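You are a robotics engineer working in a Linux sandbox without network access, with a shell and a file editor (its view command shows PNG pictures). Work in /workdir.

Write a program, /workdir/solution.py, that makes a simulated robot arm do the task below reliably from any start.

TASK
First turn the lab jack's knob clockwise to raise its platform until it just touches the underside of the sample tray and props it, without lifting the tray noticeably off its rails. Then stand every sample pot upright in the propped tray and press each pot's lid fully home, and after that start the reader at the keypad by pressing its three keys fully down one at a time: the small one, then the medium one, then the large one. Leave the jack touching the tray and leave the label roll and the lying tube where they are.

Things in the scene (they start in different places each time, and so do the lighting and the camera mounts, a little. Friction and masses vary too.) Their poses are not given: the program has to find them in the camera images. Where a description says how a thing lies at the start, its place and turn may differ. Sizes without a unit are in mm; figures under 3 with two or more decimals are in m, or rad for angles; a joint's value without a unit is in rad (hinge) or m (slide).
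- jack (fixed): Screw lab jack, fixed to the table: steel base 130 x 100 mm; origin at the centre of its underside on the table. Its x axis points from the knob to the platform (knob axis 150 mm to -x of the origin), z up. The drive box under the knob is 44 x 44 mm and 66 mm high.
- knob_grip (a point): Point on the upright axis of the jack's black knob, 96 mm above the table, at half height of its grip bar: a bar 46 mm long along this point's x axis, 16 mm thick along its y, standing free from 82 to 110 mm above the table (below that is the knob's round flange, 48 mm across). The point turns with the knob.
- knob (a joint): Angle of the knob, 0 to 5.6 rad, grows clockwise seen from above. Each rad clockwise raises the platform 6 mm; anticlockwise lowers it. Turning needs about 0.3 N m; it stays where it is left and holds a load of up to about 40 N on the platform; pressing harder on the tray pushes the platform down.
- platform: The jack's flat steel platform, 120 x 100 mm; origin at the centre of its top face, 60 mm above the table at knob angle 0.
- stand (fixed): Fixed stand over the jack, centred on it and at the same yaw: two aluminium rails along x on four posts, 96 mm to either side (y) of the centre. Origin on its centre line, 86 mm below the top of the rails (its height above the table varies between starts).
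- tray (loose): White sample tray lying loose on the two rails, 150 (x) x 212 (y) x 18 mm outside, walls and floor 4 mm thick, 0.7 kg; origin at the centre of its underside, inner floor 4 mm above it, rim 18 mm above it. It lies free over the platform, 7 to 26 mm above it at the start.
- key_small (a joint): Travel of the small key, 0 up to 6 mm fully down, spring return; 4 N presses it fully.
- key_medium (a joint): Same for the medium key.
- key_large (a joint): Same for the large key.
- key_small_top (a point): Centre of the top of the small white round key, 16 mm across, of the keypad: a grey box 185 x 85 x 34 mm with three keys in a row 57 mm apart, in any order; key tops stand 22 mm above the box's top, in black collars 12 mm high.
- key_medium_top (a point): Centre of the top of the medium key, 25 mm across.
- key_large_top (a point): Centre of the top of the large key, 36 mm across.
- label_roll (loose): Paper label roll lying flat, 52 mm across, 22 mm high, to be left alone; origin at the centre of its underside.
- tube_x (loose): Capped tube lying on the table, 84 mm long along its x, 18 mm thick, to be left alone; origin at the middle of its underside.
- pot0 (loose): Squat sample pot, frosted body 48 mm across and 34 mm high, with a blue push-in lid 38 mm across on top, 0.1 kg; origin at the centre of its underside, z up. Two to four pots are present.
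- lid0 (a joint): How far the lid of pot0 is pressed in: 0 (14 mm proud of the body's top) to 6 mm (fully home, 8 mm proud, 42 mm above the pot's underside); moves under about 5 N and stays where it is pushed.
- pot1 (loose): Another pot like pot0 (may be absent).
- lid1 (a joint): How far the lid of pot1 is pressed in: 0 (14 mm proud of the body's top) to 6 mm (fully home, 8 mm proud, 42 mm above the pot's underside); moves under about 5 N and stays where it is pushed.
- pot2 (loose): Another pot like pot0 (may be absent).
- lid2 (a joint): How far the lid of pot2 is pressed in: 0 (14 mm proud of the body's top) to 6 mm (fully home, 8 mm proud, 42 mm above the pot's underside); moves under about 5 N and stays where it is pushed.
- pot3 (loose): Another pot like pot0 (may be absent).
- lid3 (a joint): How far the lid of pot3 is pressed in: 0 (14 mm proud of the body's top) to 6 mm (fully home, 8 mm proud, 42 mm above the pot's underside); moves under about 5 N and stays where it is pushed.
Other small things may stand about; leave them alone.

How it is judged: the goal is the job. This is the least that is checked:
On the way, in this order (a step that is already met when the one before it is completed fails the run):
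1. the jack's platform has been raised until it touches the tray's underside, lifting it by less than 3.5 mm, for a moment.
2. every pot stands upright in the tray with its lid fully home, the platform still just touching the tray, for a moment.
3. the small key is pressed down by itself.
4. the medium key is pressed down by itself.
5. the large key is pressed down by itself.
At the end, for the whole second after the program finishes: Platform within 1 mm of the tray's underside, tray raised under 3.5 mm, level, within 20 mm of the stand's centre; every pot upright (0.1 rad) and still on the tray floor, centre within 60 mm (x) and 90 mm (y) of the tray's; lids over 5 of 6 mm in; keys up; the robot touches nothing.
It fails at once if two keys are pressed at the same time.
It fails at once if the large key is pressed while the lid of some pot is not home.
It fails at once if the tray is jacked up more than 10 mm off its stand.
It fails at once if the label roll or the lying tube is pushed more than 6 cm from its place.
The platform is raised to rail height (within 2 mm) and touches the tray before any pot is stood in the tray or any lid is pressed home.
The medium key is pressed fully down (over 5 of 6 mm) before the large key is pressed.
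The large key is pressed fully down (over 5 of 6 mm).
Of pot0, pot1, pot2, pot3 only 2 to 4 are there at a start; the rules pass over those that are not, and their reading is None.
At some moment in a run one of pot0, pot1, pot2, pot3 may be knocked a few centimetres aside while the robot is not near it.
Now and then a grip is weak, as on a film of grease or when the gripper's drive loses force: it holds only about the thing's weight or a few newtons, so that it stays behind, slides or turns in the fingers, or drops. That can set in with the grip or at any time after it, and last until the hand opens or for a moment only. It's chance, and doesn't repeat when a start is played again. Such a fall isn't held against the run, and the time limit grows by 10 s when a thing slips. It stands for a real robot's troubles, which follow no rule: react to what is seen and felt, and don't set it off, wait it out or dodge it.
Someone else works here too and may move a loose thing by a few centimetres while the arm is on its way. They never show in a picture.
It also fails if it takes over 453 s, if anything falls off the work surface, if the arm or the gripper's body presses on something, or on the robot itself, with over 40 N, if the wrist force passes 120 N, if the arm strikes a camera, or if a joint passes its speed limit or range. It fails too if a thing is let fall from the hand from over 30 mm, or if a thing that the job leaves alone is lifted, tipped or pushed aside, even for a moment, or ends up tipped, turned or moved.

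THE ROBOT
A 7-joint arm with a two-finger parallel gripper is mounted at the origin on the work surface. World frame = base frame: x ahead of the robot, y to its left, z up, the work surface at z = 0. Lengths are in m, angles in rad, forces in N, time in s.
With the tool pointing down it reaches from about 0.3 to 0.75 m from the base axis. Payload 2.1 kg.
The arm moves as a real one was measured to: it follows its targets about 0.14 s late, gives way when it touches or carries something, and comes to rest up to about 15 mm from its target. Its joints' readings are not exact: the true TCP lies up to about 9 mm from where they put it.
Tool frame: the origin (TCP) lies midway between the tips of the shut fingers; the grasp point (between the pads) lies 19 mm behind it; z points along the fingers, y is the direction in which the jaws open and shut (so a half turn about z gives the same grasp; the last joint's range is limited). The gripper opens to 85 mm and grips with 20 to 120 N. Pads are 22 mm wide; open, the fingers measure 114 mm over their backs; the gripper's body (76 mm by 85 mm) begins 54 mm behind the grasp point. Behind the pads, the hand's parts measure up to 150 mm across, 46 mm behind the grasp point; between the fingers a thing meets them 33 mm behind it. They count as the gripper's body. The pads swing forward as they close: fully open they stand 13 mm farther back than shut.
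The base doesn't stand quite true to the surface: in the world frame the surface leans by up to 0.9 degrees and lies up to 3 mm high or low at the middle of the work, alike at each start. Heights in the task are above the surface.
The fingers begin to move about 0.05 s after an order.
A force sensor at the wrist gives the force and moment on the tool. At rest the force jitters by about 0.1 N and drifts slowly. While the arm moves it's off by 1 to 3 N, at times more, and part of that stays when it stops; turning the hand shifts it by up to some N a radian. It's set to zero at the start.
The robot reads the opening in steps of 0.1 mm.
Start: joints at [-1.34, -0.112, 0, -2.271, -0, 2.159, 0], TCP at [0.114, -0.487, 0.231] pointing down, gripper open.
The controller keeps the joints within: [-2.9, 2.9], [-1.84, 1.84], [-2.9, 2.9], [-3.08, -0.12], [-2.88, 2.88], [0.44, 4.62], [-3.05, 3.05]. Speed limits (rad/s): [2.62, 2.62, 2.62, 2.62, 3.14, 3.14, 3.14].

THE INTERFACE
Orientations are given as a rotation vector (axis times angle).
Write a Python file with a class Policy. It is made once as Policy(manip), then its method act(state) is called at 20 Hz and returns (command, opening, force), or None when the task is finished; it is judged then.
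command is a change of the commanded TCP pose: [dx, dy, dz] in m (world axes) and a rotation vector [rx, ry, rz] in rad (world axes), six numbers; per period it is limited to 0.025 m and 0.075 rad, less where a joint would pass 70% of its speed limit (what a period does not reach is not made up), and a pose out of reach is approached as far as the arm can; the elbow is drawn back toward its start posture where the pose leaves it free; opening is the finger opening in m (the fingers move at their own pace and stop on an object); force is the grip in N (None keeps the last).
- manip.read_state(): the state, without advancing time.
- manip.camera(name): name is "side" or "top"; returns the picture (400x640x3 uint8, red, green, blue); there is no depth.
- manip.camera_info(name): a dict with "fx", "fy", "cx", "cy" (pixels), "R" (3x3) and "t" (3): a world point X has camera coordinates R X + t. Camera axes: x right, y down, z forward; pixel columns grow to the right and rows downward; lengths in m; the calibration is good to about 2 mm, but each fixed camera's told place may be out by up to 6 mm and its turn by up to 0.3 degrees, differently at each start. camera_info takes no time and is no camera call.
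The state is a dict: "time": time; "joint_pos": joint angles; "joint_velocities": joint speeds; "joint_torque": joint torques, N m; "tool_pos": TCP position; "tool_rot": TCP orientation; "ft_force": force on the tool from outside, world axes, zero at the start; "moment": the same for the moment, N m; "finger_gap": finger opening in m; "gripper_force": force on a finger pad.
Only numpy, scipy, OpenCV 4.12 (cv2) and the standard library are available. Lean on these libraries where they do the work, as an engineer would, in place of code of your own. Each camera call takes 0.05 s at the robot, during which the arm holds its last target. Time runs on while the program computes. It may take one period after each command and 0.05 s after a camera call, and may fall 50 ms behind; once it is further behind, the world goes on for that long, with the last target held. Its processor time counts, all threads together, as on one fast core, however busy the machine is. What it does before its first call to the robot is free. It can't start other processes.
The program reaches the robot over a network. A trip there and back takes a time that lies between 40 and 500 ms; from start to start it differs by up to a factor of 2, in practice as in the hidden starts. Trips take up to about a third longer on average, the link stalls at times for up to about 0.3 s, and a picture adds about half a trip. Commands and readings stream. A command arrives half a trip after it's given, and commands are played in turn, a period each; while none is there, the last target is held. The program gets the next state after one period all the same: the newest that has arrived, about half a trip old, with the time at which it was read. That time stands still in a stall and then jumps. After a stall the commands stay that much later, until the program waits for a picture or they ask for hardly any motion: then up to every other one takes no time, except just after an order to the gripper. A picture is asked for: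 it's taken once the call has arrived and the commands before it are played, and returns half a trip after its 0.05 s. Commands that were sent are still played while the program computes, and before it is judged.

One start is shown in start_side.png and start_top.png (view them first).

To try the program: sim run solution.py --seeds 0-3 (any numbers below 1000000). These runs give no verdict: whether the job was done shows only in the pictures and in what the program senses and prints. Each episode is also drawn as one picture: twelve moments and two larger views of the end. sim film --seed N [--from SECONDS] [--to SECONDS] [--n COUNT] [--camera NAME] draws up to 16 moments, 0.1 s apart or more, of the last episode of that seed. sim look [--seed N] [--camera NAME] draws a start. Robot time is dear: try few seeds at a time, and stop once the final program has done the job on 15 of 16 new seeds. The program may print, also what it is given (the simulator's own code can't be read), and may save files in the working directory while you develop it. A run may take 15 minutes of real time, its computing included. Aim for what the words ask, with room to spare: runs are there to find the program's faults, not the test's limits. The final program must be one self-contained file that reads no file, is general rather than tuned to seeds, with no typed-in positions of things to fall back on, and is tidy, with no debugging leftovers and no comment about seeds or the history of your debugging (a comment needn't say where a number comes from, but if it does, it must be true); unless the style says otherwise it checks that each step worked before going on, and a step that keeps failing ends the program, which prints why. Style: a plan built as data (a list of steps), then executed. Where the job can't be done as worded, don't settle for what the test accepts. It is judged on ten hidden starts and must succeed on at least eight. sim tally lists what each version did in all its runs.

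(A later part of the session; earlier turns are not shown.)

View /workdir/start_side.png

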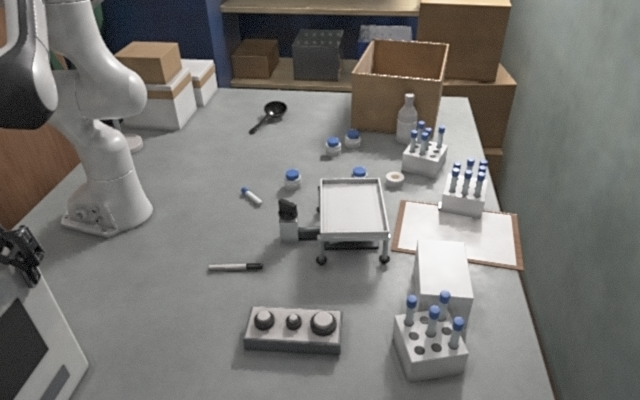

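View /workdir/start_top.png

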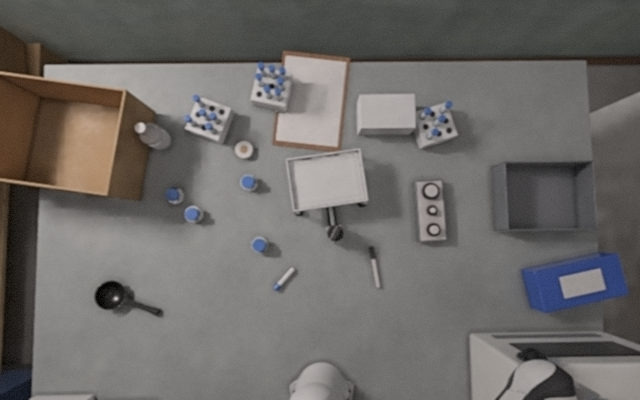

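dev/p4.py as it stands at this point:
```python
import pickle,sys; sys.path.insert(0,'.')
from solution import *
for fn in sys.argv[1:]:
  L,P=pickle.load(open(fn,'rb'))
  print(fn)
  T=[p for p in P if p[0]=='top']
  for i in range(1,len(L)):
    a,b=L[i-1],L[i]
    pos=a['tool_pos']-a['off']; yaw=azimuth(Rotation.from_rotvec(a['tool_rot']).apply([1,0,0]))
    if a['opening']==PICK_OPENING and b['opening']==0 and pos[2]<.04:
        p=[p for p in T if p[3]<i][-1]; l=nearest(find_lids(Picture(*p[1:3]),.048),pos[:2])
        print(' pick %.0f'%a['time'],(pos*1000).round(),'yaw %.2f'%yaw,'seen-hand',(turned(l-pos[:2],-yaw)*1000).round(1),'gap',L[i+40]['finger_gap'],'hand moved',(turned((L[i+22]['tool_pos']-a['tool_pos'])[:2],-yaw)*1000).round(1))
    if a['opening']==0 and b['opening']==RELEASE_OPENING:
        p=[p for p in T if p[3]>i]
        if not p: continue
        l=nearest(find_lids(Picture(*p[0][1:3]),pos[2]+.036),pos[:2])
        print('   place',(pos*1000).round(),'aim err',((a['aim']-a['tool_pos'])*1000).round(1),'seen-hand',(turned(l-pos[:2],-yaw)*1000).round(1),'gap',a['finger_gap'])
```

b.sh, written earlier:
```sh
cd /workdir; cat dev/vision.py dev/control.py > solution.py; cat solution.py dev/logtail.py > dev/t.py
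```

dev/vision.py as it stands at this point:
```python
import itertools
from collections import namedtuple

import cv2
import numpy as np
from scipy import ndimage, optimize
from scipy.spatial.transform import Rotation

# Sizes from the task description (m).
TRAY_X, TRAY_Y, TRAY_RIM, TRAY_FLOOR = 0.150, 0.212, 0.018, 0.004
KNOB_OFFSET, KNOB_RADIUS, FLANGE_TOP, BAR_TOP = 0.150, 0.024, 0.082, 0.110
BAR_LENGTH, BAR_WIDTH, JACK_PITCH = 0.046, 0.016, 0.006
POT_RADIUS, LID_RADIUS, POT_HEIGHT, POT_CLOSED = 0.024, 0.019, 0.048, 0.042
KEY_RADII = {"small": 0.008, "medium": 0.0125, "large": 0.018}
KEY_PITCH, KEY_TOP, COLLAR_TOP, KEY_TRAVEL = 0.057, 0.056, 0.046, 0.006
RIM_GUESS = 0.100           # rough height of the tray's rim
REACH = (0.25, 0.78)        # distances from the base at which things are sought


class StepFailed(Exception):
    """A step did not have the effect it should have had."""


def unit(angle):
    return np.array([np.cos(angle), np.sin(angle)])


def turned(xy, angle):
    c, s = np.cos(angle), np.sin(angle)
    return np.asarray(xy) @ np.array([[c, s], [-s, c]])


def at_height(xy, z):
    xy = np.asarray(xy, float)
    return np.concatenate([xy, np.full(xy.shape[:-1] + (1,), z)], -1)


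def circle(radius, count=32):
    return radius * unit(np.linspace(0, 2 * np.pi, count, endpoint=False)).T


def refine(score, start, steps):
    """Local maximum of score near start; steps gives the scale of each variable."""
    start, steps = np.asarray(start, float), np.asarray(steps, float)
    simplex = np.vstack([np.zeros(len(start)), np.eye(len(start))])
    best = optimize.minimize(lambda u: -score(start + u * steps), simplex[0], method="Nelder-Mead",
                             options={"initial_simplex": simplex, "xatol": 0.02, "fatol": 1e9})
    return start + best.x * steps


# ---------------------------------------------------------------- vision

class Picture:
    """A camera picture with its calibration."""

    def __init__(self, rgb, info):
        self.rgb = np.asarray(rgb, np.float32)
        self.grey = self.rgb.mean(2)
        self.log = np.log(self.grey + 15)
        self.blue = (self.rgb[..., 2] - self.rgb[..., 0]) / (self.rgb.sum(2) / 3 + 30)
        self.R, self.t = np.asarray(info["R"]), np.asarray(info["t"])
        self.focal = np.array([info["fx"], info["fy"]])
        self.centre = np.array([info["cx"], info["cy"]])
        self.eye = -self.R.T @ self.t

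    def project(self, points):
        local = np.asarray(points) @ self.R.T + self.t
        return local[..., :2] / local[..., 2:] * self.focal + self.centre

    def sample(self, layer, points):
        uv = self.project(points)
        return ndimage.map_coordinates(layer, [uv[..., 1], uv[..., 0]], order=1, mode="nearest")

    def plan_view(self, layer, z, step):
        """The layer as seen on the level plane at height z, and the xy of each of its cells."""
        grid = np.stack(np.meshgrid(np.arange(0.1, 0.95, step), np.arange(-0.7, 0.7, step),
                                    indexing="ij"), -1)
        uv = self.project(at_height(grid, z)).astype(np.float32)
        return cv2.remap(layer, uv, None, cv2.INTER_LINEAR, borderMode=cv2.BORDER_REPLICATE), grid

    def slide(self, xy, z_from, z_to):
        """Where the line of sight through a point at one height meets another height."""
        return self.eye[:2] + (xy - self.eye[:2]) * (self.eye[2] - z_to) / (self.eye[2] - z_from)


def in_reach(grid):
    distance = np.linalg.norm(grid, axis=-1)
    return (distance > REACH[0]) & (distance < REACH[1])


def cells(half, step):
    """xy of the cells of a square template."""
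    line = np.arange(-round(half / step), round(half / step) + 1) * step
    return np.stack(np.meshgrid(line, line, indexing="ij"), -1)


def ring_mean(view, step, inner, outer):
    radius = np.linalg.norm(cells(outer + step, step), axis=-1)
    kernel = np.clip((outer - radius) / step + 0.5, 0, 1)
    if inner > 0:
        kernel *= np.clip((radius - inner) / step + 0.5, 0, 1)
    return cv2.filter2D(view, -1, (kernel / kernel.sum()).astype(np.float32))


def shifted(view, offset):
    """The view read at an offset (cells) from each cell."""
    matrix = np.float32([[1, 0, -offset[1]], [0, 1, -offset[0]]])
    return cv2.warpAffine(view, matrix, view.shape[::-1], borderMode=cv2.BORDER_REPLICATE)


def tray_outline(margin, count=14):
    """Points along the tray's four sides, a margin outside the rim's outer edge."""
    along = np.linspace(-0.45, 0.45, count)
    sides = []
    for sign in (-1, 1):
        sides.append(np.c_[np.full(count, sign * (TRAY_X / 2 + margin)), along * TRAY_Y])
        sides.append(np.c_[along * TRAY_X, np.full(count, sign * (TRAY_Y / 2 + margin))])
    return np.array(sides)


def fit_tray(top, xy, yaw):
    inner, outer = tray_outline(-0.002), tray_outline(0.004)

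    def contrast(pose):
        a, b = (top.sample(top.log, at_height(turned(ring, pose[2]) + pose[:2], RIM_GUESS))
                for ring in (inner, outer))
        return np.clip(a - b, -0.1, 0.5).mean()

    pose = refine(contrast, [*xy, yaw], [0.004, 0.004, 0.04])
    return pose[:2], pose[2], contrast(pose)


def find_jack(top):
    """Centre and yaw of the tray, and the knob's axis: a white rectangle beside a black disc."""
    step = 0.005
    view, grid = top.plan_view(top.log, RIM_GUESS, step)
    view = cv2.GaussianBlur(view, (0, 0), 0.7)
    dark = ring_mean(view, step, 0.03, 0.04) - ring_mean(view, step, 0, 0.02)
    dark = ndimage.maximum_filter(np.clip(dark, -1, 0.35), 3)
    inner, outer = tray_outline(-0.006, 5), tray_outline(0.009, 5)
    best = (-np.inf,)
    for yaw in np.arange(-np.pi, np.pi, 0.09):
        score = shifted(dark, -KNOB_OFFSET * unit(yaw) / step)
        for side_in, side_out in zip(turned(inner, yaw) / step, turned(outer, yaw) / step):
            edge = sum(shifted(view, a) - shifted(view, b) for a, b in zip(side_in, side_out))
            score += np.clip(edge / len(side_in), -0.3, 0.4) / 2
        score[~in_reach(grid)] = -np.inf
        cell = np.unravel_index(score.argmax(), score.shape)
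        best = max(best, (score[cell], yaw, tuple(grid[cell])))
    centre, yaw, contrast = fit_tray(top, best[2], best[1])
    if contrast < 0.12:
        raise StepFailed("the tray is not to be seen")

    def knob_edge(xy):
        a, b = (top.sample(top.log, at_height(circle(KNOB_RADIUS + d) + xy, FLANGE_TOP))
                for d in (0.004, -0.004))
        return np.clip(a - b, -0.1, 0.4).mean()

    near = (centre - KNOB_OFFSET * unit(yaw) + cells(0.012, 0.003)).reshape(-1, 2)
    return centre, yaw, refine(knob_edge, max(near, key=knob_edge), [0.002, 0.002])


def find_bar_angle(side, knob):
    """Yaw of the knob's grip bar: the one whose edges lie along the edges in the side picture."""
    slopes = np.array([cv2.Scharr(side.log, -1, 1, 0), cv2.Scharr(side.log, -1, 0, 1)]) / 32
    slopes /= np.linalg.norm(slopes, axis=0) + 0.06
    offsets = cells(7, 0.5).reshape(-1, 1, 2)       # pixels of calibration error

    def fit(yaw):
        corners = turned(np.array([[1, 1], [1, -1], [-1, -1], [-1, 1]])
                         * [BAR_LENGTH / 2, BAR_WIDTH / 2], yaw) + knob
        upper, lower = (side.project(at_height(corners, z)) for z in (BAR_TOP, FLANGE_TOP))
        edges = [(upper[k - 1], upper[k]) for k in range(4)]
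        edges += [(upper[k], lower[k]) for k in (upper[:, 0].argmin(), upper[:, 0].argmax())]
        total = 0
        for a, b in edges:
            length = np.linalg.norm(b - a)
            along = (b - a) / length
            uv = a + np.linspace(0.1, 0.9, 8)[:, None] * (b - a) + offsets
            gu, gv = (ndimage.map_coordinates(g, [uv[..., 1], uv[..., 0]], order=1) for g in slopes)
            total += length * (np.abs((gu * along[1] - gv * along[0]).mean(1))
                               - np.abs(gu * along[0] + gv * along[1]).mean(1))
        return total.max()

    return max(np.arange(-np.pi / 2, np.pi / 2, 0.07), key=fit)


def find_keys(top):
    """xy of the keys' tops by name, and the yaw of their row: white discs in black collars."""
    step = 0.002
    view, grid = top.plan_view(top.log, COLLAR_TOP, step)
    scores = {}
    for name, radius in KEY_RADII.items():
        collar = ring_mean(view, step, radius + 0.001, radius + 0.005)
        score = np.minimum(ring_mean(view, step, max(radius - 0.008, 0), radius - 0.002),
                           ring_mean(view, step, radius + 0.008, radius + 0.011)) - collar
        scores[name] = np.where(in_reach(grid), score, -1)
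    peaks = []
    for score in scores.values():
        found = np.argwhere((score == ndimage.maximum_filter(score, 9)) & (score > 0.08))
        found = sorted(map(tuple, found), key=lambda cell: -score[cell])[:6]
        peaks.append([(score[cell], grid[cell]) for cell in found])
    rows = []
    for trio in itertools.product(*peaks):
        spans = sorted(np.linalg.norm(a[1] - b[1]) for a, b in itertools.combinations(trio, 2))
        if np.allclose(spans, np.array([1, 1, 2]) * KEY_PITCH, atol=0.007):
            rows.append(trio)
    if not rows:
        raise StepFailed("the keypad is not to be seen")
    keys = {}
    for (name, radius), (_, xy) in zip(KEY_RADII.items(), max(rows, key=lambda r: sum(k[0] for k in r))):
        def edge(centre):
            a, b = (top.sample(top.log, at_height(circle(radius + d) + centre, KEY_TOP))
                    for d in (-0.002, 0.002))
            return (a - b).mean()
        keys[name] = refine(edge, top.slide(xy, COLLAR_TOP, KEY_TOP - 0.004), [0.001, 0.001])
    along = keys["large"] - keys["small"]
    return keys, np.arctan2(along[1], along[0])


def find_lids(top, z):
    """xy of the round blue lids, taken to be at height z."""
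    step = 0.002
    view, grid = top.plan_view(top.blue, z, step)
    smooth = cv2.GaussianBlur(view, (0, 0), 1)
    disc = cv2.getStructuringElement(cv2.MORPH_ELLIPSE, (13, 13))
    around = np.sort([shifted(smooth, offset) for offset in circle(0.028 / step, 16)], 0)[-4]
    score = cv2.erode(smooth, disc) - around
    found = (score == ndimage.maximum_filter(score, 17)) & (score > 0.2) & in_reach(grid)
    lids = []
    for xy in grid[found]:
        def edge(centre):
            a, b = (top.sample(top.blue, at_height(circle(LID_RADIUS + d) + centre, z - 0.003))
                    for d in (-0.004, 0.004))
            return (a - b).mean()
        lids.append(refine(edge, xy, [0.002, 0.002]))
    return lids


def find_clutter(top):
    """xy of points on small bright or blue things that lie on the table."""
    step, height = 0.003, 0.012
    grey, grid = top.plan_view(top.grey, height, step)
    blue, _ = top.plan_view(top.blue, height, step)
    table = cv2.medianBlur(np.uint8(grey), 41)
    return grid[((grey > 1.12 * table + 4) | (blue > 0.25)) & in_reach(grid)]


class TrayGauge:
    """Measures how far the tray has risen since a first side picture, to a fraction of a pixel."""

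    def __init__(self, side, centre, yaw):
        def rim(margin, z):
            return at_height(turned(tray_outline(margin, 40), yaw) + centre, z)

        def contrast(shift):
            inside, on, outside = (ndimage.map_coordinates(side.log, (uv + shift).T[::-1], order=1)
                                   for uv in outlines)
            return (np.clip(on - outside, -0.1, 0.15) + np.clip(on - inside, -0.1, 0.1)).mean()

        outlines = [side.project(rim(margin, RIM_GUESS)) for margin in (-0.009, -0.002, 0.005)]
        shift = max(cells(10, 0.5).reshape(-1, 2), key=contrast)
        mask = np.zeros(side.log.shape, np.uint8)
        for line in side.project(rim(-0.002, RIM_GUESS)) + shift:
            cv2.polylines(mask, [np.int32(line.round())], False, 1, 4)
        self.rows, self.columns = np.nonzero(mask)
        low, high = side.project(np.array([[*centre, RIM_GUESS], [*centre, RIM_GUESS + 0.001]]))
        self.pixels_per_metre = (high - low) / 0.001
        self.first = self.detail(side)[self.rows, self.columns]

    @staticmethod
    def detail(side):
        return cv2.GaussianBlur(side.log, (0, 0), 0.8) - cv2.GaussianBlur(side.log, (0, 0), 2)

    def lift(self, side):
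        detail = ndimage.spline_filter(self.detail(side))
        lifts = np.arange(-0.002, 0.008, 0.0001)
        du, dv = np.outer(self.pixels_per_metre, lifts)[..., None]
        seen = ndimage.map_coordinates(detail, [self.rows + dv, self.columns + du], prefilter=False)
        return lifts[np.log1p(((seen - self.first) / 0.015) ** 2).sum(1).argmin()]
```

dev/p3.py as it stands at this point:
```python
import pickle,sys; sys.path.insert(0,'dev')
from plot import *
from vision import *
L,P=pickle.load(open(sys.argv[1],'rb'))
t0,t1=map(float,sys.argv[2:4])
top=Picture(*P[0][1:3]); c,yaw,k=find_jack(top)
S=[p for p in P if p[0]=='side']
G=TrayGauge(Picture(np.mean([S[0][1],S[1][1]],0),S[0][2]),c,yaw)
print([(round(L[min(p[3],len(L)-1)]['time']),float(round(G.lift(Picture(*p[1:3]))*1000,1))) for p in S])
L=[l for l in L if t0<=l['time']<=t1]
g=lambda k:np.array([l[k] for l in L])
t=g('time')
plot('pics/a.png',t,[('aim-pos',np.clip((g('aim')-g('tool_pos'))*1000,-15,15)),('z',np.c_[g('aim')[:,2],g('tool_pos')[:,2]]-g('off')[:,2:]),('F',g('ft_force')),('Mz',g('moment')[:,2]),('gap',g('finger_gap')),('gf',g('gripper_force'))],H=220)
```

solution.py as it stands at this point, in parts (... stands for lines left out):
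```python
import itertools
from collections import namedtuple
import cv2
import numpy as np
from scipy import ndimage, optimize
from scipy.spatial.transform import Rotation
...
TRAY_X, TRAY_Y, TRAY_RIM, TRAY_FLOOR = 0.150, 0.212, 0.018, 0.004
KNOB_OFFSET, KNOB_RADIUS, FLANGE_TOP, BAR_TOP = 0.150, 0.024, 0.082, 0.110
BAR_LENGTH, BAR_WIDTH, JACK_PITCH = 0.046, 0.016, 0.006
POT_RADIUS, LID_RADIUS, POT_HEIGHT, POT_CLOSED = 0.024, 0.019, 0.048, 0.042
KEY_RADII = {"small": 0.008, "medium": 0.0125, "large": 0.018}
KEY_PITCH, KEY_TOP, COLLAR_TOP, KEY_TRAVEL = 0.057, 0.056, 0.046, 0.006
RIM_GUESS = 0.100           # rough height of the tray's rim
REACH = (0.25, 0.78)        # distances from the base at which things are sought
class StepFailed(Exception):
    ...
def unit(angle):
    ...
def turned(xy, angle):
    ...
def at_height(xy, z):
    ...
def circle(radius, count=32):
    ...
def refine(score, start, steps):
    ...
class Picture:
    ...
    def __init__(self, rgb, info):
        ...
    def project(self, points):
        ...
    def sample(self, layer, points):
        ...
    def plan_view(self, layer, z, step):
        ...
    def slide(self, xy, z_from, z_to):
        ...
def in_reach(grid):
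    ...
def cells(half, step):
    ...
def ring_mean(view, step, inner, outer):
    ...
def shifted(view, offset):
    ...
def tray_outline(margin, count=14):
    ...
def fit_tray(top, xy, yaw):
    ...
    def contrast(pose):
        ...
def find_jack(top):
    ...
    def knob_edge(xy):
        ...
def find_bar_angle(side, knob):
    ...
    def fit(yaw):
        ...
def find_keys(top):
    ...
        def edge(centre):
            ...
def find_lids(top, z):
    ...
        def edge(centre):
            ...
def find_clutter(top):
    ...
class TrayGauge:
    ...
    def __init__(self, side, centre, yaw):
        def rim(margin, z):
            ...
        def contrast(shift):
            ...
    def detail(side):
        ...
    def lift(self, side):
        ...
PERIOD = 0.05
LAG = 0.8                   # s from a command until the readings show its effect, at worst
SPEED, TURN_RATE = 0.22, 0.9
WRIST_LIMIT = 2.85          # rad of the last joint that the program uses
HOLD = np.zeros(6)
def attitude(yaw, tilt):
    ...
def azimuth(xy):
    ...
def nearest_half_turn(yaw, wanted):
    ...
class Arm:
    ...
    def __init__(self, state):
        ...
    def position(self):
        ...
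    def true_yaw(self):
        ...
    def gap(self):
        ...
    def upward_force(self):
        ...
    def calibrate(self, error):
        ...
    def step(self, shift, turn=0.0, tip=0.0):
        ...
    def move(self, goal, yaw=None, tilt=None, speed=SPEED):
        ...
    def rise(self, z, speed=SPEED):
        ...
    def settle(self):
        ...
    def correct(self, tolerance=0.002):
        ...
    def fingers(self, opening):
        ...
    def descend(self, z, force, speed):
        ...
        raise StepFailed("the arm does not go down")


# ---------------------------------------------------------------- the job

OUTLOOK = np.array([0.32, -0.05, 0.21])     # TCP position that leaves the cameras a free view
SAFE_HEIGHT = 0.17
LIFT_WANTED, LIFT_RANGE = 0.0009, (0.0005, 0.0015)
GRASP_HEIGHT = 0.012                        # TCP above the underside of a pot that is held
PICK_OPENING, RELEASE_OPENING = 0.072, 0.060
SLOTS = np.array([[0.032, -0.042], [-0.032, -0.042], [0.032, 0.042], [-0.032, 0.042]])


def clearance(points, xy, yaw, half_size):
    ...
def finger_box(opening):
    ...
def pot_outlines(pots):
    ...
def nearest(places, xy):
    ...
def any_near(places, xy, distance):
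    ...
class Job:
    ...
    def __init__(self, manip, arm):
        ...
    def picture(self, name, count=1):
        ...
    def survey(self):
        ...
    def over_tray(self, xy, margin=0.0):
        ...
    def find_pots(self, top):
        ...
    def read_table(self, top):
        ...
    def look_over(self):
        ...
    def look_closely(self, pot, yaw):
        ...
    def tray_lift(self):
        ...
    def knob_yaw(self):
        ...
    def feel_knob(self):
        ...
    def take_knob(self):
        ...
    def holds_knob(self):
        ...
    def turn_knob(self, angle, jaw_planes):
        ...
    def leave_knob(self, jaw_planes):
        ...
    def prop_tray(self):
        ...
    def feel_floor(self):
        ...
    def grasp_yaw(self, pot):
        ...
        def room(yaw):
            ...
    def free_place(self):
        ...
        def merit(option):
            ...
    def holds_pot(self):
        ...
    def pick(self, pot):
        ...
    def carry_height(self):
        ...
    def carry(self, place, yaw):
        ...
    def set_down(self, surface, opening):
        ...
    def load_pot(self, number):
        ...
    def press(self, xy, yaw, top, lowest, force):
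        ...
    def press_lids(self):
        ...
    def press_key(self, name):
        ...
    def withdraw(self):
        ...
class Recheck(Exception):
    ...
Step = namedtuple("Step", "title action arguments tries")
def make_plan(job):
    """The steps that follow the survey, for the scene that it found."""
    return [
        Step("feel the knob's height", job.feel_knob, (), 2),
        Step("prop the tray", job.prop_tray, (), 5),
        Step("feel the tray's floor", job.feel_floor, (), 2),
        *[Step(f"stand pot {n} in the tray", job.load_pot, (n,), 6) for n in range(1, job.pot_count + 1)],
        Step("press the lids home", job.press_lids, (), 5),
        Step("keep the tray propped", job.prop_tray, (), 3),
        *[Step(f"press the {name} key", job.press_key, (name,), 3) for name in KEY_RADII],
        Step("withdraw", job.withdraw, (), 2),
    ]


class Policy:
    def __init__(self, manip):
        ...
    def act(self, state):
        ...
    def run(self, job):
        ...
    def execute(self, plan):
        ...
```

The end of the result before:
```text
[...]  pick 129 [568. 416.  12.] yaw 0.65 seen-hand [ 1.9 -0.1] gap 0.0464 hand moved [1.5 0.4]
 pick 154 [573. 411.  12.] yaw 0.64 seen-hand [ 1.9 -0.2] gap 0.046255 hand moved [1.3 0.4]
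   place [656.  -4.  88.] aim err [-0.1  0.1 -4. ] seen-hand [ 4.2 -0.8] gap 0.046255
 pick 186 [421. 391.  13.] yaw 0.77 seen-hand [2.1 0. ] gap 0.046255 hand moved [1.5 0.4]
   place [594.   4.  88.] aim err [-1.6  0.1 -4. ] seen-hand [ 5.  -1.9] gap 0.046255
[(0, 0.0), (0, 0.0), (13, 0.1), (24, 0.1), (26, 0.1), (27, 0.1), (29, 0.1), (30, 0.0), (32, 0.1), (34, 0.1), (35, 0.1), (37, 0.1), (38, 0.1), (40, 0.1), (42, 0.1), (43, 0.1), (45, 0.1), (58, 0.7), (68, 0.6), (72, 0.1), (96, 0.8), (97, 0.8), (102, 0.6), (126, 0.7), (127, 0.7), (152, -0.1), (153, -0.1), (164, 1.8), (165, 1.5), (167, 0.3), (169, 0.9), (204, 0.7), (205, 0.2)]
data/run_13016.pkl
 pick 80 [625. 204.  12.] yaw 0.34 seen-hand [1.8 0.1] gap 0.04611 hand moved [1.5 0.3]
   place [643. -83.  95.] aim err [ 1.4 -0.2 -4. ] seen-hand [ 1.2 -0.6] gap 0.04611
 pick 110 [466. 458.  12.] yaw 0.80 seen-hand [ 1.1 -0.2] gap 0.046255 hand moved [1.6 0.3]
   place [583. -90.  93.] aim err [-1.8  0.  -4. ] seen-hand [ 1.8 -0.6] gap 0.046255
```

```bash
cd /workdir; cat > dev/p5.py <<'E'
import pickle,sys; sys.path.insert(0,'.')
from solution import *
ims=[]
for fn in sys.argv[1:]:
  L,P=pickle.load(open(fn,'rb'))
  top=Picture(*P[0][1:3]); c,yaw,k=find_jack(top)
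  S=[p for p in P if p[0]=='side']
  s0=Picture(np.mean([S[0][1],S[1][1]],0),S[0][2])
  G=TrayGauge(s0,c,yaw)
  def rim(margin,z): return at_height(turned(tray_outline(margin, 60), yaw) + c, z)
  outlines = [s0.project(rim(margin, RIM_GUESS)) for margin in (-0.009, -0.002, 0.005)]
  def contrast(shift):
      inside, on, outside = (ndimage.map_coordinates(s0.log, (uv + shift).T[::-1], order=1) for uv in outlines)
      return (np.clip(on - outside, -0.1, 0.15) + np.clip(on - inside, -0.1, 0.1)).mean()
  shift = max(cells(10, 0.5).reshape(-1, 2), key=contrast)
  def prof(p,line,l,rng):
      uv=line[None]+ (rng[:,None,None]+l)*G.pixels_per_metre
      v=ndimage.map_coordinates(p,[uv[...,1],uv[...,0]],order=3,prefilter=False).mean(1)
      v=np.gradient(v); v-=v.mean(); return v/np.linalg.norm(v)
  lifts=np.arange(-.002,.005,.00005)
  g0=ndimage.spline_filter(s0.grey)
  print(fn); pr=[]
  for p in S[::1]:
      pic=Picture(*p[1:3]); g=ndimage.spline_filter(pic.grey); r=[]
      for e,rng in((1,np.arange(-.008,.008,.001)),(1,np.arange(-.030,-.010,.001)),(3,np.arange(-.008,.008,.001))):
          line=outlines[1][e]+shift; ref=prof(g0,line,0,rng)
          sc=[ref@prof(g,line,l,rng) for l in lifts]; r+=[lifts[np.argmax(sc)]*1000]
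      l=L[min(p[3],len(L)-1)]
      print('%4.0f j7 %.2f old %.1f'%(l['time'],l['joint_pos'][6],G.lift(pic)*1000),np.round(r,2))
  u,v=s0.project(at_height(c,.1)).astype(int)
  ims.append(np.hstack([cv2.resize(p[1][v-50:v+55,u-55:u+55,::-1],None,fx=4,fy=4,interpolation=cv2.INTER_CUBIC) for p in (S[0],S[12],S[-7],S[-1])]))
cv2.imwrite('pics/a.png',np.vstack(ims))
E
python3 dev/p5.py data/run_13015.pkl data/run_13016.pkl
```

View /workdir/pics/a.png

```text
data/run_13015.pkl
   0 j7 -0.00 old 0.0 [-0.   -0.05 -0.  ]
   0 j7 -0.00 old 0.0 [-0.    0.05 -0.  ]
  11 j7 -1.21 old 0.0 [-0.1   0.1   0.05]
  20 j7 -2.57 old 0.0 [-0.1   0.1   0.05]
  21 j7 -2.37 old 0.0 [-0.1  0.2 -0. ]
  23 j7 -2.17 old 0.0 [-0.05  0.2   0.05]
  24 j7 -1.97 old 0.0 [-0.05  0.15  0.05]
  26 j7 -1.76 old 0.0 [-0.   0.2 -0. ]
  27 j7 -1.56 old 0.0 [-0.05 -0.   -0.  ]
  29 j7 -1.36 old 0.0 [-0.05  0.05  0.05]
  30 j7 -1.16 old 0.0 [-0.1   0.35  0.05]
  32 j7 -0.97 old 0.0 [-0.05  0.25  0.1 ]
  33 j7 -0.77 old 1.0 [1.1 1.2 1.2]
  44 j7 0.02 old 1.1 [1.2  0.95 1.2 ]
  47 j7 0.13 old 0.8 [0.95 1.15 1.2 ]
  65 j7 0.09 old 1.1 [1.15 0.95 1.2 ]
  69 j7 0.13 old 0.8 [1.05 1.25 1.2 ]
  90 j7 -0.00 old 0.9 [0.8  0.95 1.5 ]
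  91 j7 -0.00 old 0.9 [0.8  0.75 1.5 ]
  94 j7 0.08 old 0.9 [0.8  0.75 1.5 ]
 116 j7 -0.00 old 0.5 [0.5  0.8  1.45]
 117 j7 -0.00 old 0.5 [0.5  0.8  1.45]
 121 j7 0.17 old 0.6 [0.5  1.15 1.6 ]
 141 j7 0.16 old 0.5 [0.55 0.8  1.45]
 146 j7 0.16 old 0.7 [0.5  1.05 1.55]
 171 j7 0.05 old 0.3 [0.55 0.75 1.65]
 172 j7 0.05 old 0.3 [0.55 0.75 1.65]
 176 j7 0.11 old 0.3 [0.55 0.8  1.65]
 203 j7 0.05 old 0.1 [0.55 0.75 1.8 ]
 204 j7 0.05 old 0.1 [0.55 0.8  1.75]
 241 j7 0.06 old 0.1 [0.55 0.85 1.7 ]
 242 j7 0.05 old 0.1 [0.6 0.8 1.7]
 250 j7 -0.56 old 1.7 [1.85 1.8  3.  ]
 252 j7 -0.64 old 1.4 [1.7  1.75 2.85]
 285 j7 -0.10 old 1.5 [1.7 1.6 2.7]
 286 j7 -0.09 old 1.5 [1.65 1.6  2.7 ]
data/run_13016.pkl
   0 j7 0.00 old 0.0 [-0. -0. -0.]
   0 j7 0.00 old 0.0 [-0. -0. -0.]
  13 j7 1.51 old 0.1 [-0.05 -0.35  0.1 ]
  24 j7 0.14 old 0.1 [-0.05 -0.1   0.05]
  26 j7 0.34 old 0.1 [-0.1 -0.2  0.1]
  27 j7 0.55 old 0.1 [-0.1  -0.15  0.05]
  29 j7 0.75 old 0.1 [-0.1  -0.15  0.05]
  30 j7 0.95 old 0.0 [-0.1  -0.15  0.05]
  32 j7 1.15 old 0.1 [-0.1  -0.25  0.05]
  34 j7 1.35 old 0.1 [-0.1  -0.1   0.05]
  35 j7 1.55 old 0.1 [-0.1  -0.15  0.05]
  37 j7 1.75 old 0.1 [-0.1  -0.3   0.05]
  38 j7 1.95 old 0.1 [-0.15 -0.3   0.05]
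  40 j7 2.15 old 0.1 [-0.1  -0.15  0.1 ]
  42 j7 2.35 old 0.1 [-0.1  -0.15  0.05]
  43 j7 2.55 old 0.1 [-0.1  -0.25  0.1 ]
  45 j7 2.75 old 0.1 [-0.1 -0.3  0.1]
  58 j7 -0.20 old 0.7 [0.7  0.15 0.65]
  68 j7 0.01 old 0.6 [0.7 0.4 0.6]
  72 j7 0.14 old 0.1 [ 0.35 -0.4   0.55]
  96 j7 -0.01 old 0.8 [0.55 0.15 0.9 ]
  97 j7 -0.01 old 0.8 [0.55 0.2  0.9 ]
 102 j7 0.17 old 0.6 [ 0.5  -0.15  0.75]
 126 j7 -0.02 old 0.7 [0.3  0.15 0.85]
 127 j7 -0.02 old 0.7 [0.3  0.15 0.85]
 152 j7 0.00 old -0.1 [-0.35  0.2   0.25]
 153 j7 0.00 old -0.1 [-0.35  0.25  0.25]
 164 j7 -0.00 old 1.8 [0.9 1.6 1.9]
 165 j7 -0.10 old 1.5 [0.5 0.7 1.3]
 167 j7 -0.20 old 0.3 [-0.2  -0.05  0.5 ]
 169 j7 -0.15 old 0.9 [0.05 0.1  0.8 ]
 204 j7 -0.10 old 0.7 [ 0.1  -0.1   0.65]
 205 j7 -0.09 old 0.2 [0.05 0.4  0.75]
```

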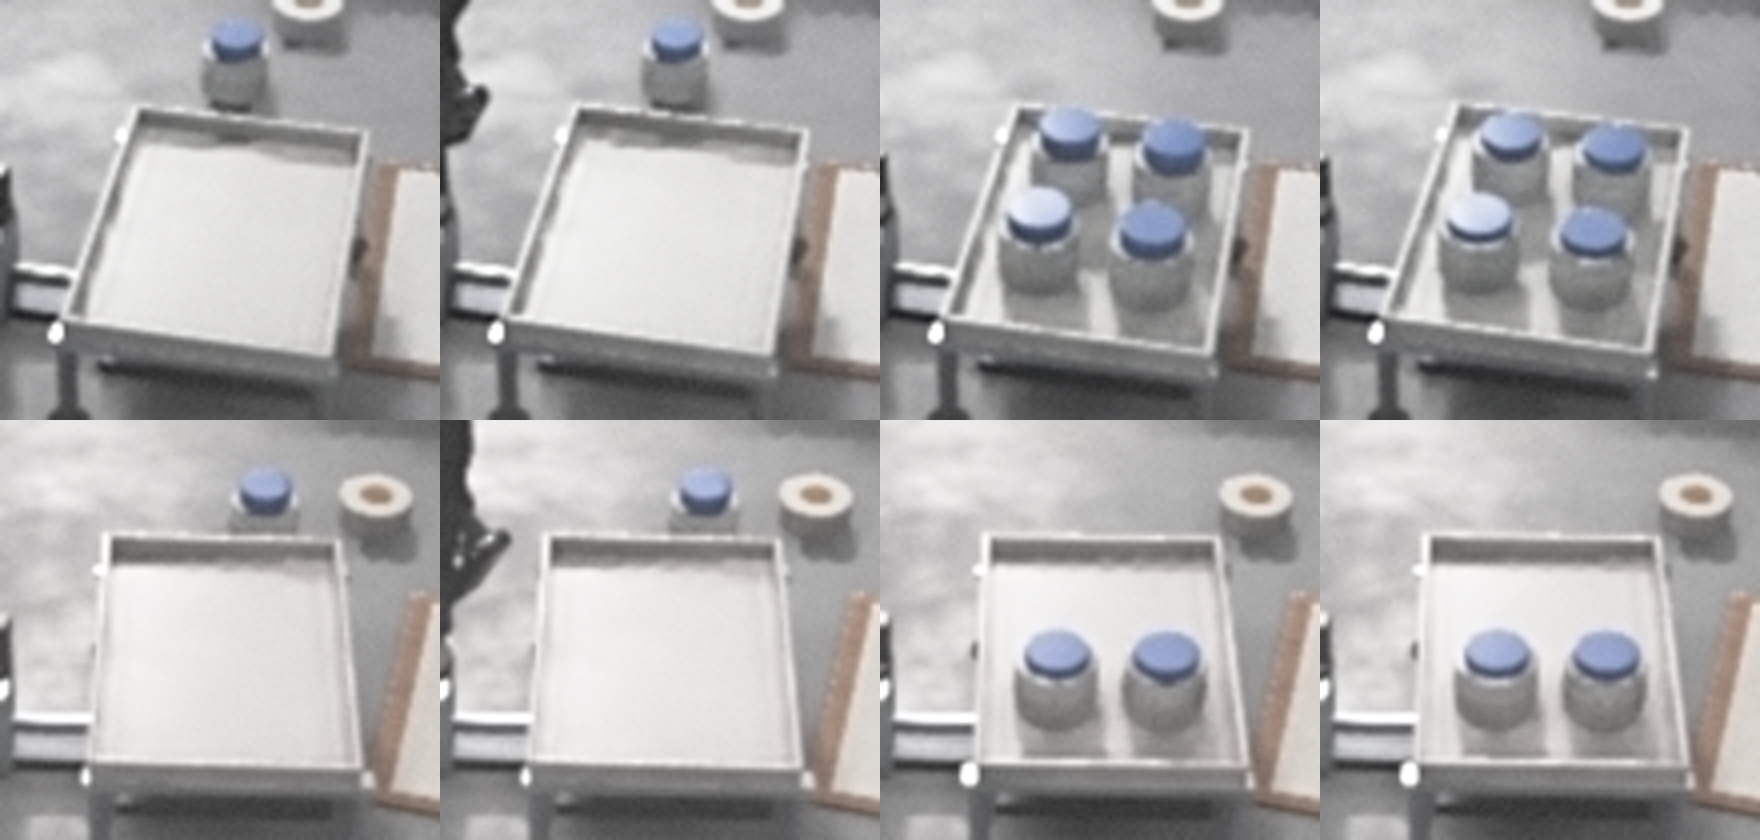

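```bash
cd /workdir; python3 - <<'E'
s=open('/workdir/dev/vision.py').read()
a=s.index("class TrayGauge")
s=s[:a]+'''class TrayGauge:
    """Measures how far the tray has risen since a first side picture, to a fraction of a pixel.

    It compares the brightness across eight pieces of the near and the far rim.
    """

    def __init__(self, side, centre, yaw):
        def contrast(shift):
            inside, on, outside = (ndimage.map_coordinates(side.log, (uv + shift).T[::-1], order=1)
                                   for uv in outlines)
            return (np.clip(on - outside, -0.1, 0.15) + np.clip(on - inside, -0.1, 0.1)).mean()

        outlines = [side.project(at_height(turned(tray_outline(margin, 60), yaw) + centre, RIM_GUESS))
                    for margin in (-0.009, -0.002, 0.005)]
        rim = outlines[1] + max(cells(10, 0.5).reshape(-1, 2), key=contrast)
        crosswise = np.argsort(np.abs(rim[:, -1, 1] - rim[:, 0, 1]))[:2]
        self.pieces = rim[crosswise].reshape(8, -1, 2)
        low, high = side.project(np.array([[*centre, RIM_GUESS], [*centre, RIM_GUESS + 0.001]]))
        self.pixels_per_metre = (high - low) / 0.001
        self.first = self.profiles(side, np.zeros(1))

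    def profiles(self, side, lifts):
        heights = lifts[:, None] + np.arange(-0.008, 0.008, 0.001)
        uv = self.pieces + heights[..., None, None, None] * self.pixels_per_metre
        brightness = ndimage.map_coordinates(side.grey, [uv[..., 1], uv[..., 0]]).mean(-1)
        slope = np.gradient(brightness, axis=1)
        slope -= slope.mean(1, keepdims=True)
        return slope / (np.linalg.norm(slope, axis=1, keepdims=True) + 1e-6)

    def lift(self, side):
        lifts = np.arange(-0.002, 0.006, 0.0001)
        likeness = (self.profiles(side, lifts) * self.first).sum(1)
        return np.sort(lifts[likeness.argmax(0)])[2:-2].mean()
'''
open('/workdir/dev/vision.py','w').write(s)
s=open('/workdir/dev/control.py').read()
s=s.replace('''        Step("keep the tray propped", job.prop_tray, (), 3),\n''','')
s=s.replace("0.0009, (0.0005, 0.0015)","0.001, (0.0007, 0.0015)")
open('/workdir/dev/control.py','w').write(s)
E
sed -i 's/_SIDE=True/_SIDE=False/' dev/logtail.py; sed -i 's/float(round(G.lift(Picture(\*p\[1:3\]))\*1000,1))/float(round(G.lift(Picture(*p[1:3]))*1000,2))/' dev/p3.py
sh dev/b.sh; for f in data/run_*.pkl; do python3 dev/p3.py $f 0 1000; done;  sim run dev/t.py --seeds 12-15 | tee out.txt; for f in $(grep -o 'data/run_.*pkl' out.txt); do python3 dev/p3.py $f 0 1000; python3 dev/p4.py $f; done
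```

```text
[(0, 0.0), (0, 0.0), (11, -0.07), (20, -0.02), (21, -0.02), (23, 0.0), (24, -0.02), (26, -0.02), (27, -0.02), (29, 0.03), (30, -0.07), (32, 0.0), (33, 1.13), (44, 1.18), (47, 1.13), (65, 1.15), (69, 1.13), (90, 1.08), (91, 1.08), (94, 1.03), (116, 0.9), (117, 0.88), (121, 1.05), (141, 0.93), (146, 1.05), (171, 0.95), (172, 0.98), (176, 0.95), (203, 1.13), (204, 1.08), (241, 1.05), (242, 1.08), (250, 2.4), (252, 2.23), (285, 2.23), (286, 2.23)]
[(0, 0.0), (0, 0.0), (13, 0.08), (24, 0.03), (26, -0.02), (27, -0.05), (29, -0.02), (30, 0.0), (32, 0.03), (34, -0.05), (35, 0.0), (37, -0.02), (38, -0.02), (40, 0.03), (42, 0.0), (43, 0.03), (45, -0.02), (58, 0.68), (68, 0.65), (72, 0.63), (96, 0.55), (97, 0.58), (102, 0.45), (126, 0.48), (127, 0.43), (152, -0.02), (153, 0.0), (164, 1.43), (165, 0.9), (167, 0.28), (169, 0.6), (204, 0.63), (205, 0.5)]
[(0, 0.0), (0, 0.0), (13, -0.1), (22, -0.1), (23, -0.07), (25, -0.1), (27, -0.1), (29, -0.1), (31, -0.1), (32, -0.1), (34, -0.1), (36, -0.1), (38, -0.1), (40, -0.1), (42, -0.1), (44, -0.1), (56, -0.07), (58, 0.98), (232, 0.63)]
[(0, 0.0), (0, 0.0), (13, -0.07), (21, -0.05), (22, -0.1), (24, -0.1), (26, -0.05), (28, -0.07), (29, -0.05), (31, -0.1), (33, -0.1), (34, -0.07), (36, -0.02), (38, -0.05), (39, -0.05), (41, -0.05), (43, -0.05), (45, -0.1), (46, -0.05), (48, -0.1), (50, 0.4), (252, 0.35)]
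seed 12: ran (258.91 s, 2.95 s of it while the program computed)
  peaks (forces smoothed over 0.04 s; joint_speed as a share of its limit): {'wrist_N': 13.76, 'joint_speed': 0.43}; upsets: ['pot1 knocked at 16.7 s']
  printed:
    /workdir/data/run_18787.pkl
    2 s: survey the table: done
    12 s: feel the knob's height: done
    60 s: prop the tray: done
    66 s: feel the tray's floor: done
    97 s: stand pot 1 in the tray: done
    124 s: stand pot 2 in the tray: done
    153 s: stand pot 3 in the tray: done
    184 s: stand pot 4 in the tray: done
    224 s: press the lids home: done
    small 0.049060777576586834
    235 s: press the small key: done
    medium 0.04942037634521601
    245 s: press the medium key: done
    large 0.04977041885965919
    253 s: press the large key: done
    final lift 0.0011500000000000013 4
    257 s: withdraw: done
    Done.
    offset [ 5.3 -1.7  2.4] floor 0.0861 turned 3.8 loaded [[-27.0, -40.0], [-30.0, 40.0], [40.0, -43.0], [36.0, 40.0]]
seed 13: ran (265.17 s, 3.0 s of it while the program computed)
  peaks (forces smoothed over 0.04 s; joint_speed as a share of its limit): {'wrist_N': 13.16, 'joint_speed': 0.44}; upsets: ['pot0 was moved 32 mm at 7.4 s', 'pot0 knocked at 53.4 s']
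  printed:
    /workdir/data/run_18788.pkl
    2 s: survey the table: done
    14 s: feel the knob's height: done
    67 s: prop the tray: done
    73 s: feel the tray's floor: done
    104 s: stand pot 1 in the tray: done
    129 s: stand pot 2 in the tray: done
    159 s: stand pot 3 in the tray: done
    191 s: stand pot 4 in the tray: done
    231 s: press the lids home: done
    small 0.04901307932931154
    244 s: press the small key: done
    medium 0.049218623994910116
    252 s: press the medium key: done
    large 0.04945756787324868
    259 s: press the large key: done
    final lift 0.0007750000000000013 4
    264 s: withdraw: done
    Done.
    offset [ 1.9 -0.7  2.2] floor 0.085 turned 3.69 loaded [[-29.0, -42.0], [-25.0, 40.0], [36.0, -44.0], [38.0, 39.0]]
seed 14: ran (299.02 s, 3.46 s of it while the program computed)
  peaks (forces smoothed over 0.04 s; joint_speed as a share of its limit): {'wrist_N': 14.58, 'joint_speed': 0.44}; upsets: ['pot3 knocked at 52.5 s']
  printed:
    /workdir/data/run_18789.pkl
    2 s: survey the table: done
    13 s: feel the knob's height: done
    94 s: prop the tray: done
    100 s: feel the tray's floor: done
    131 s: stand pot 1 in the tray: done
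    161 s: stand pot 2 in the tray: done
    191 s: stand pot 3 in the tray: done
    222 s: stand pot 4 in the tray: done
    263 s: press the lids home: done
    small 0.04962493505932662
    277 s: press the small key: done
    medium 0.04990099950662423
    285 s: press the medium key: done
    large 0.050216403578281055
    292 s: press the large key: done
    final lift 0.000350000000000001 4
    297 s: withdraw: done
    Done.
    offset [ 9.1 -3.1  2. ] floor 0.0864 turned 3.28 loaded [[-24.0, 40.0], [-25.0, -42.0], [37.0, 40.0], [36.0, -43.0]]
seed 15: ran (166.1 s, 1.77 s of it while the program computed)
  peaks (forces smoothed over 0.04 s; joint_speed as a share of its limit): {'wrist_N': 13.52, 'joint_speed': 0.44}; upsets: ['pot3 knocked at 37.7 s']
  printed:
    /workdir/data/run_18786.pkl
    2 s: survey the table: done
    12 s: feel the knob's height: done
    47 s: prop the tray: done
    53 s: feel the tray's floor: done
    83 s: stand pot 1 in the tray: done
    111 s: stand pot 2 in the tray: done
    133 s: press the lids home: done
    small 0.04915781214882661
    144 s: press the small key: done
    medium 0.049032373738061956
    153 s: press the medium key: done
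    large 0.04879715586970976
    161 s: press the large key: done
    final lift 0.0006500000000000012 2
    165 s: withdraw: done
    Done.
    offset [6.4 0.1 2.7] floor 0.0863 turned 3.4 loaded [[-30.0, -42.0], [37.0, -42.0]]
seed 12 drawn, picture: /workdir/pics/film_35_12.png
seed 13 drawn, picture: /workdir/pics/film_35_13.png
seed 14 drawn, picture: /workdir/pics/film_35_14.png
seed 15 drawn, picture: /workdir/pics/film_35_15.png
4 run
[(0, 0.0), (0, 0.0), (12, -0.05), (20, -0.05), (21, 0.0), (23, -0.05), (24, -0.02), (26, -0.02), (28, 0.0), (29, -0.02), (31, 0.0), (32, 0.0), (34, 0.0), (35, -0.02), (37, 0.0), (38, -0.05), (51, 0.0), (52, 0.0), (54, -0.02), (56, -0.05), (57, 0.2), (59, 1.4), (257, 1.15)]
data/run_18787.pkl
 pick 80 [575. 252.  12.] yaw 0.44 seen-hand [2.1 0.2] gap 0.04611 hand moved [1.  0.2]
   place [639. -82.  99.] aim err [-1.1  0.3 -4. ] seen-hand [ 1.5 -1.3] gap 0.04611
 pick 109 [440. 247.  13.] yaw 0.54 seen-hand [1.6 0.1] gap 0.04611 hand moved [ 1.2 -0.1]
   place [576. -72.  98.] aim err [-1.6 -1.7 -4. ] seen-hand [ 1.4 -1. ] gap 0.04611
 pick 135 [538. 388.  13.] yaw 0.34 seen-hand [2.2 0.5] gap 0.04611 hand moved [1.3 0.7]
   place [650.   1.  98.] aim err [-0.9  0.  -4. ] seen-hand [ 0.9 -2.5] gap 0.04611
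 pick 165 [466. 415.  13.] yaw 0.75 seen-hand [ 2.1 -0.2] gap 0.046255 hand moved [1.3 0.3]
   place [583.  10.  98.] aim err [ 2.4 -0.3 -4. ] seen-hand [ 2.9 -2.2] gap 0.046255
[(0, 0.0), (0, 0.0), (14, 0.08), (23, 0.1), (25, 0.1), (26, 0.1), (28, 0.08), (30, 0.1), (31, 0.1), (33, 0.05), (35, 0.08), (37, 0.05), (38, 0.08), (40, 0.1), (41, 0.08), (43, 0.05), (56, 0.05), (58, 0.1), (59, 0.08), (61, 0.1), (63, 0.48), (65, 1.08), (263, 0.78)]
data/run_18788.pkl
 pick 87 [561. 263.  12.] yaw 0.46 seen-hand [0.9 0.9] gap 0.046255 hand moved [0.8 0.1]
   place [703. -12.  97.] aim err [-1.4  0.  -4. ] seen-hand [ 1.6 -1.4] gap 0.046255
 pick 115 [478. 231.  12.] yaw 0.47 seen-hand [1.8 0.4] gap 0.04669 hand moved [0.7 0.1]
   place [639.  -5.  96.] aim err [-0.8 -1.3 -4. ] seen-hand [ 2.7 -1.2] gap 0.04669
 pick 142 [619. 338.  12.] yaw 0.52 seen-hand [ 1.9 -0.2] gap 0.046255 hand moved [1.2 0.4]
   place [709.  72.  97.] aim err [ 0.2  0.1 -4. ] seen-hand [ 4.4 -2.5] gap 0.046255
 pick 172 [445. 381.  12.] yaw 0.73 seen-hand [1.9 0.4] gap 0.046255 hand moved [1.1 0. ]
   place [646.  77.  96.] aim err [-1.   0.1 -4. ] seen-hand [ 3.4 -3.2] gap 0.046255
[(0, 0.0), (0, 0.0), (13, 0.35), (22, 0.35), (24, 0.38), (25, 0.35), (27, 0.4), (29, 0.4), (31, 0.45), (32, 0.38), (34, 0.43), (36, 0.43), (38, 0.45), (39, 0.5), (41, 0.45), (43, 0.43), (45, 0.43), (46, 0.45), (48, 0.45), (50, 0.48), (52, 0.45), (53, 0.45), (55, 0.48), (57, 0.45), (59, 0.48), (61, 0.43), (62, 0.48), (64, 0.45), (66, 0.43), (79, 0.4), (81, 0.38), (83, 0.45), (84, 0.38), (86, 0.38), (88, 0.4), (90, 0.35), (92, 1.03), (297, 0.35)]
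data/run_18789.pkl
 pick 114 [483. 199.  12.] yaw 0.41 seen-hand [0.2 0.5] gap 0.04611 hand moved [0.6 0.1]
   place [ 667. -146.   98.] aim err [-1.8  0.6 -4. ] seen-hand [ 2.4 -0.4] gap 0.04611
 pick 143 [600. 286.  12.] yaw 0.47 seen-hand [ 2.6 -0.2] gap 0.04611 hand moved [1.7 0.3]
   place [ 602. -154.   99.] aim err [-0.8  0.3 -4. ] seen-hand [6.1 0.7] gap 0.04611
 pick 175 [491. 337.  12.] yaw 0.52 seen-hand [ 2. -0.] gap 0.046255 hand moved [1.7 0.6]
   place [656. -63.  98.] aim err [-1.7  0.1 -4. ] seen-hand [ 3.3 -1.3] gap 0.046255
 pick 203 [416. 383.  12.] yaw 0.77 seen-hand [2.4 0.9] gap 0.046255 hand moved [1.3 0.4]
   place [592. -71.  97.] aim err [-1.8  0.5 -4. ] seen-hand [ 6.2 -1.3] gap 0.046255
[(0, 0.0), (0, 0.0), (12, -0.07), (20, 0.0), (22, 0.0), (23, -0.02), (25, 0.0), (26, 0.03), (28, -0.02), (30, 0.0), (31, 0.0), (33, -0.02), (34, -0.02), (36, 0.0), (38, 0.0), (39, 0.0), (41, 0.0), (42, 0.0), (44, 0.0), (45, 1.03), (164, 0.65)]
data/run_18786.pkl
 pick 66 [590. 239.  12.] yaw 1.01 seen-hand [ 1.8 -1.3] gap 0.04611 hand moved [ 0.8 -0.4]
   place [625.  -5.  99.] aim err [ 0.   0.1 -4. ] seen-hand [ 4.5 -0.9] gap 0.04611
 pick 94 [529. 380.  12.] yaw 0.64 seen-hand [ 1.7 -0.1] gap 0.046255 hand moved [1.3 0.2]
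   place [560.   6.  98.] aim err [ 1.2 -0.4 -4. ] seen-hand [ 2.7 -0.2] gap 0.046255
```

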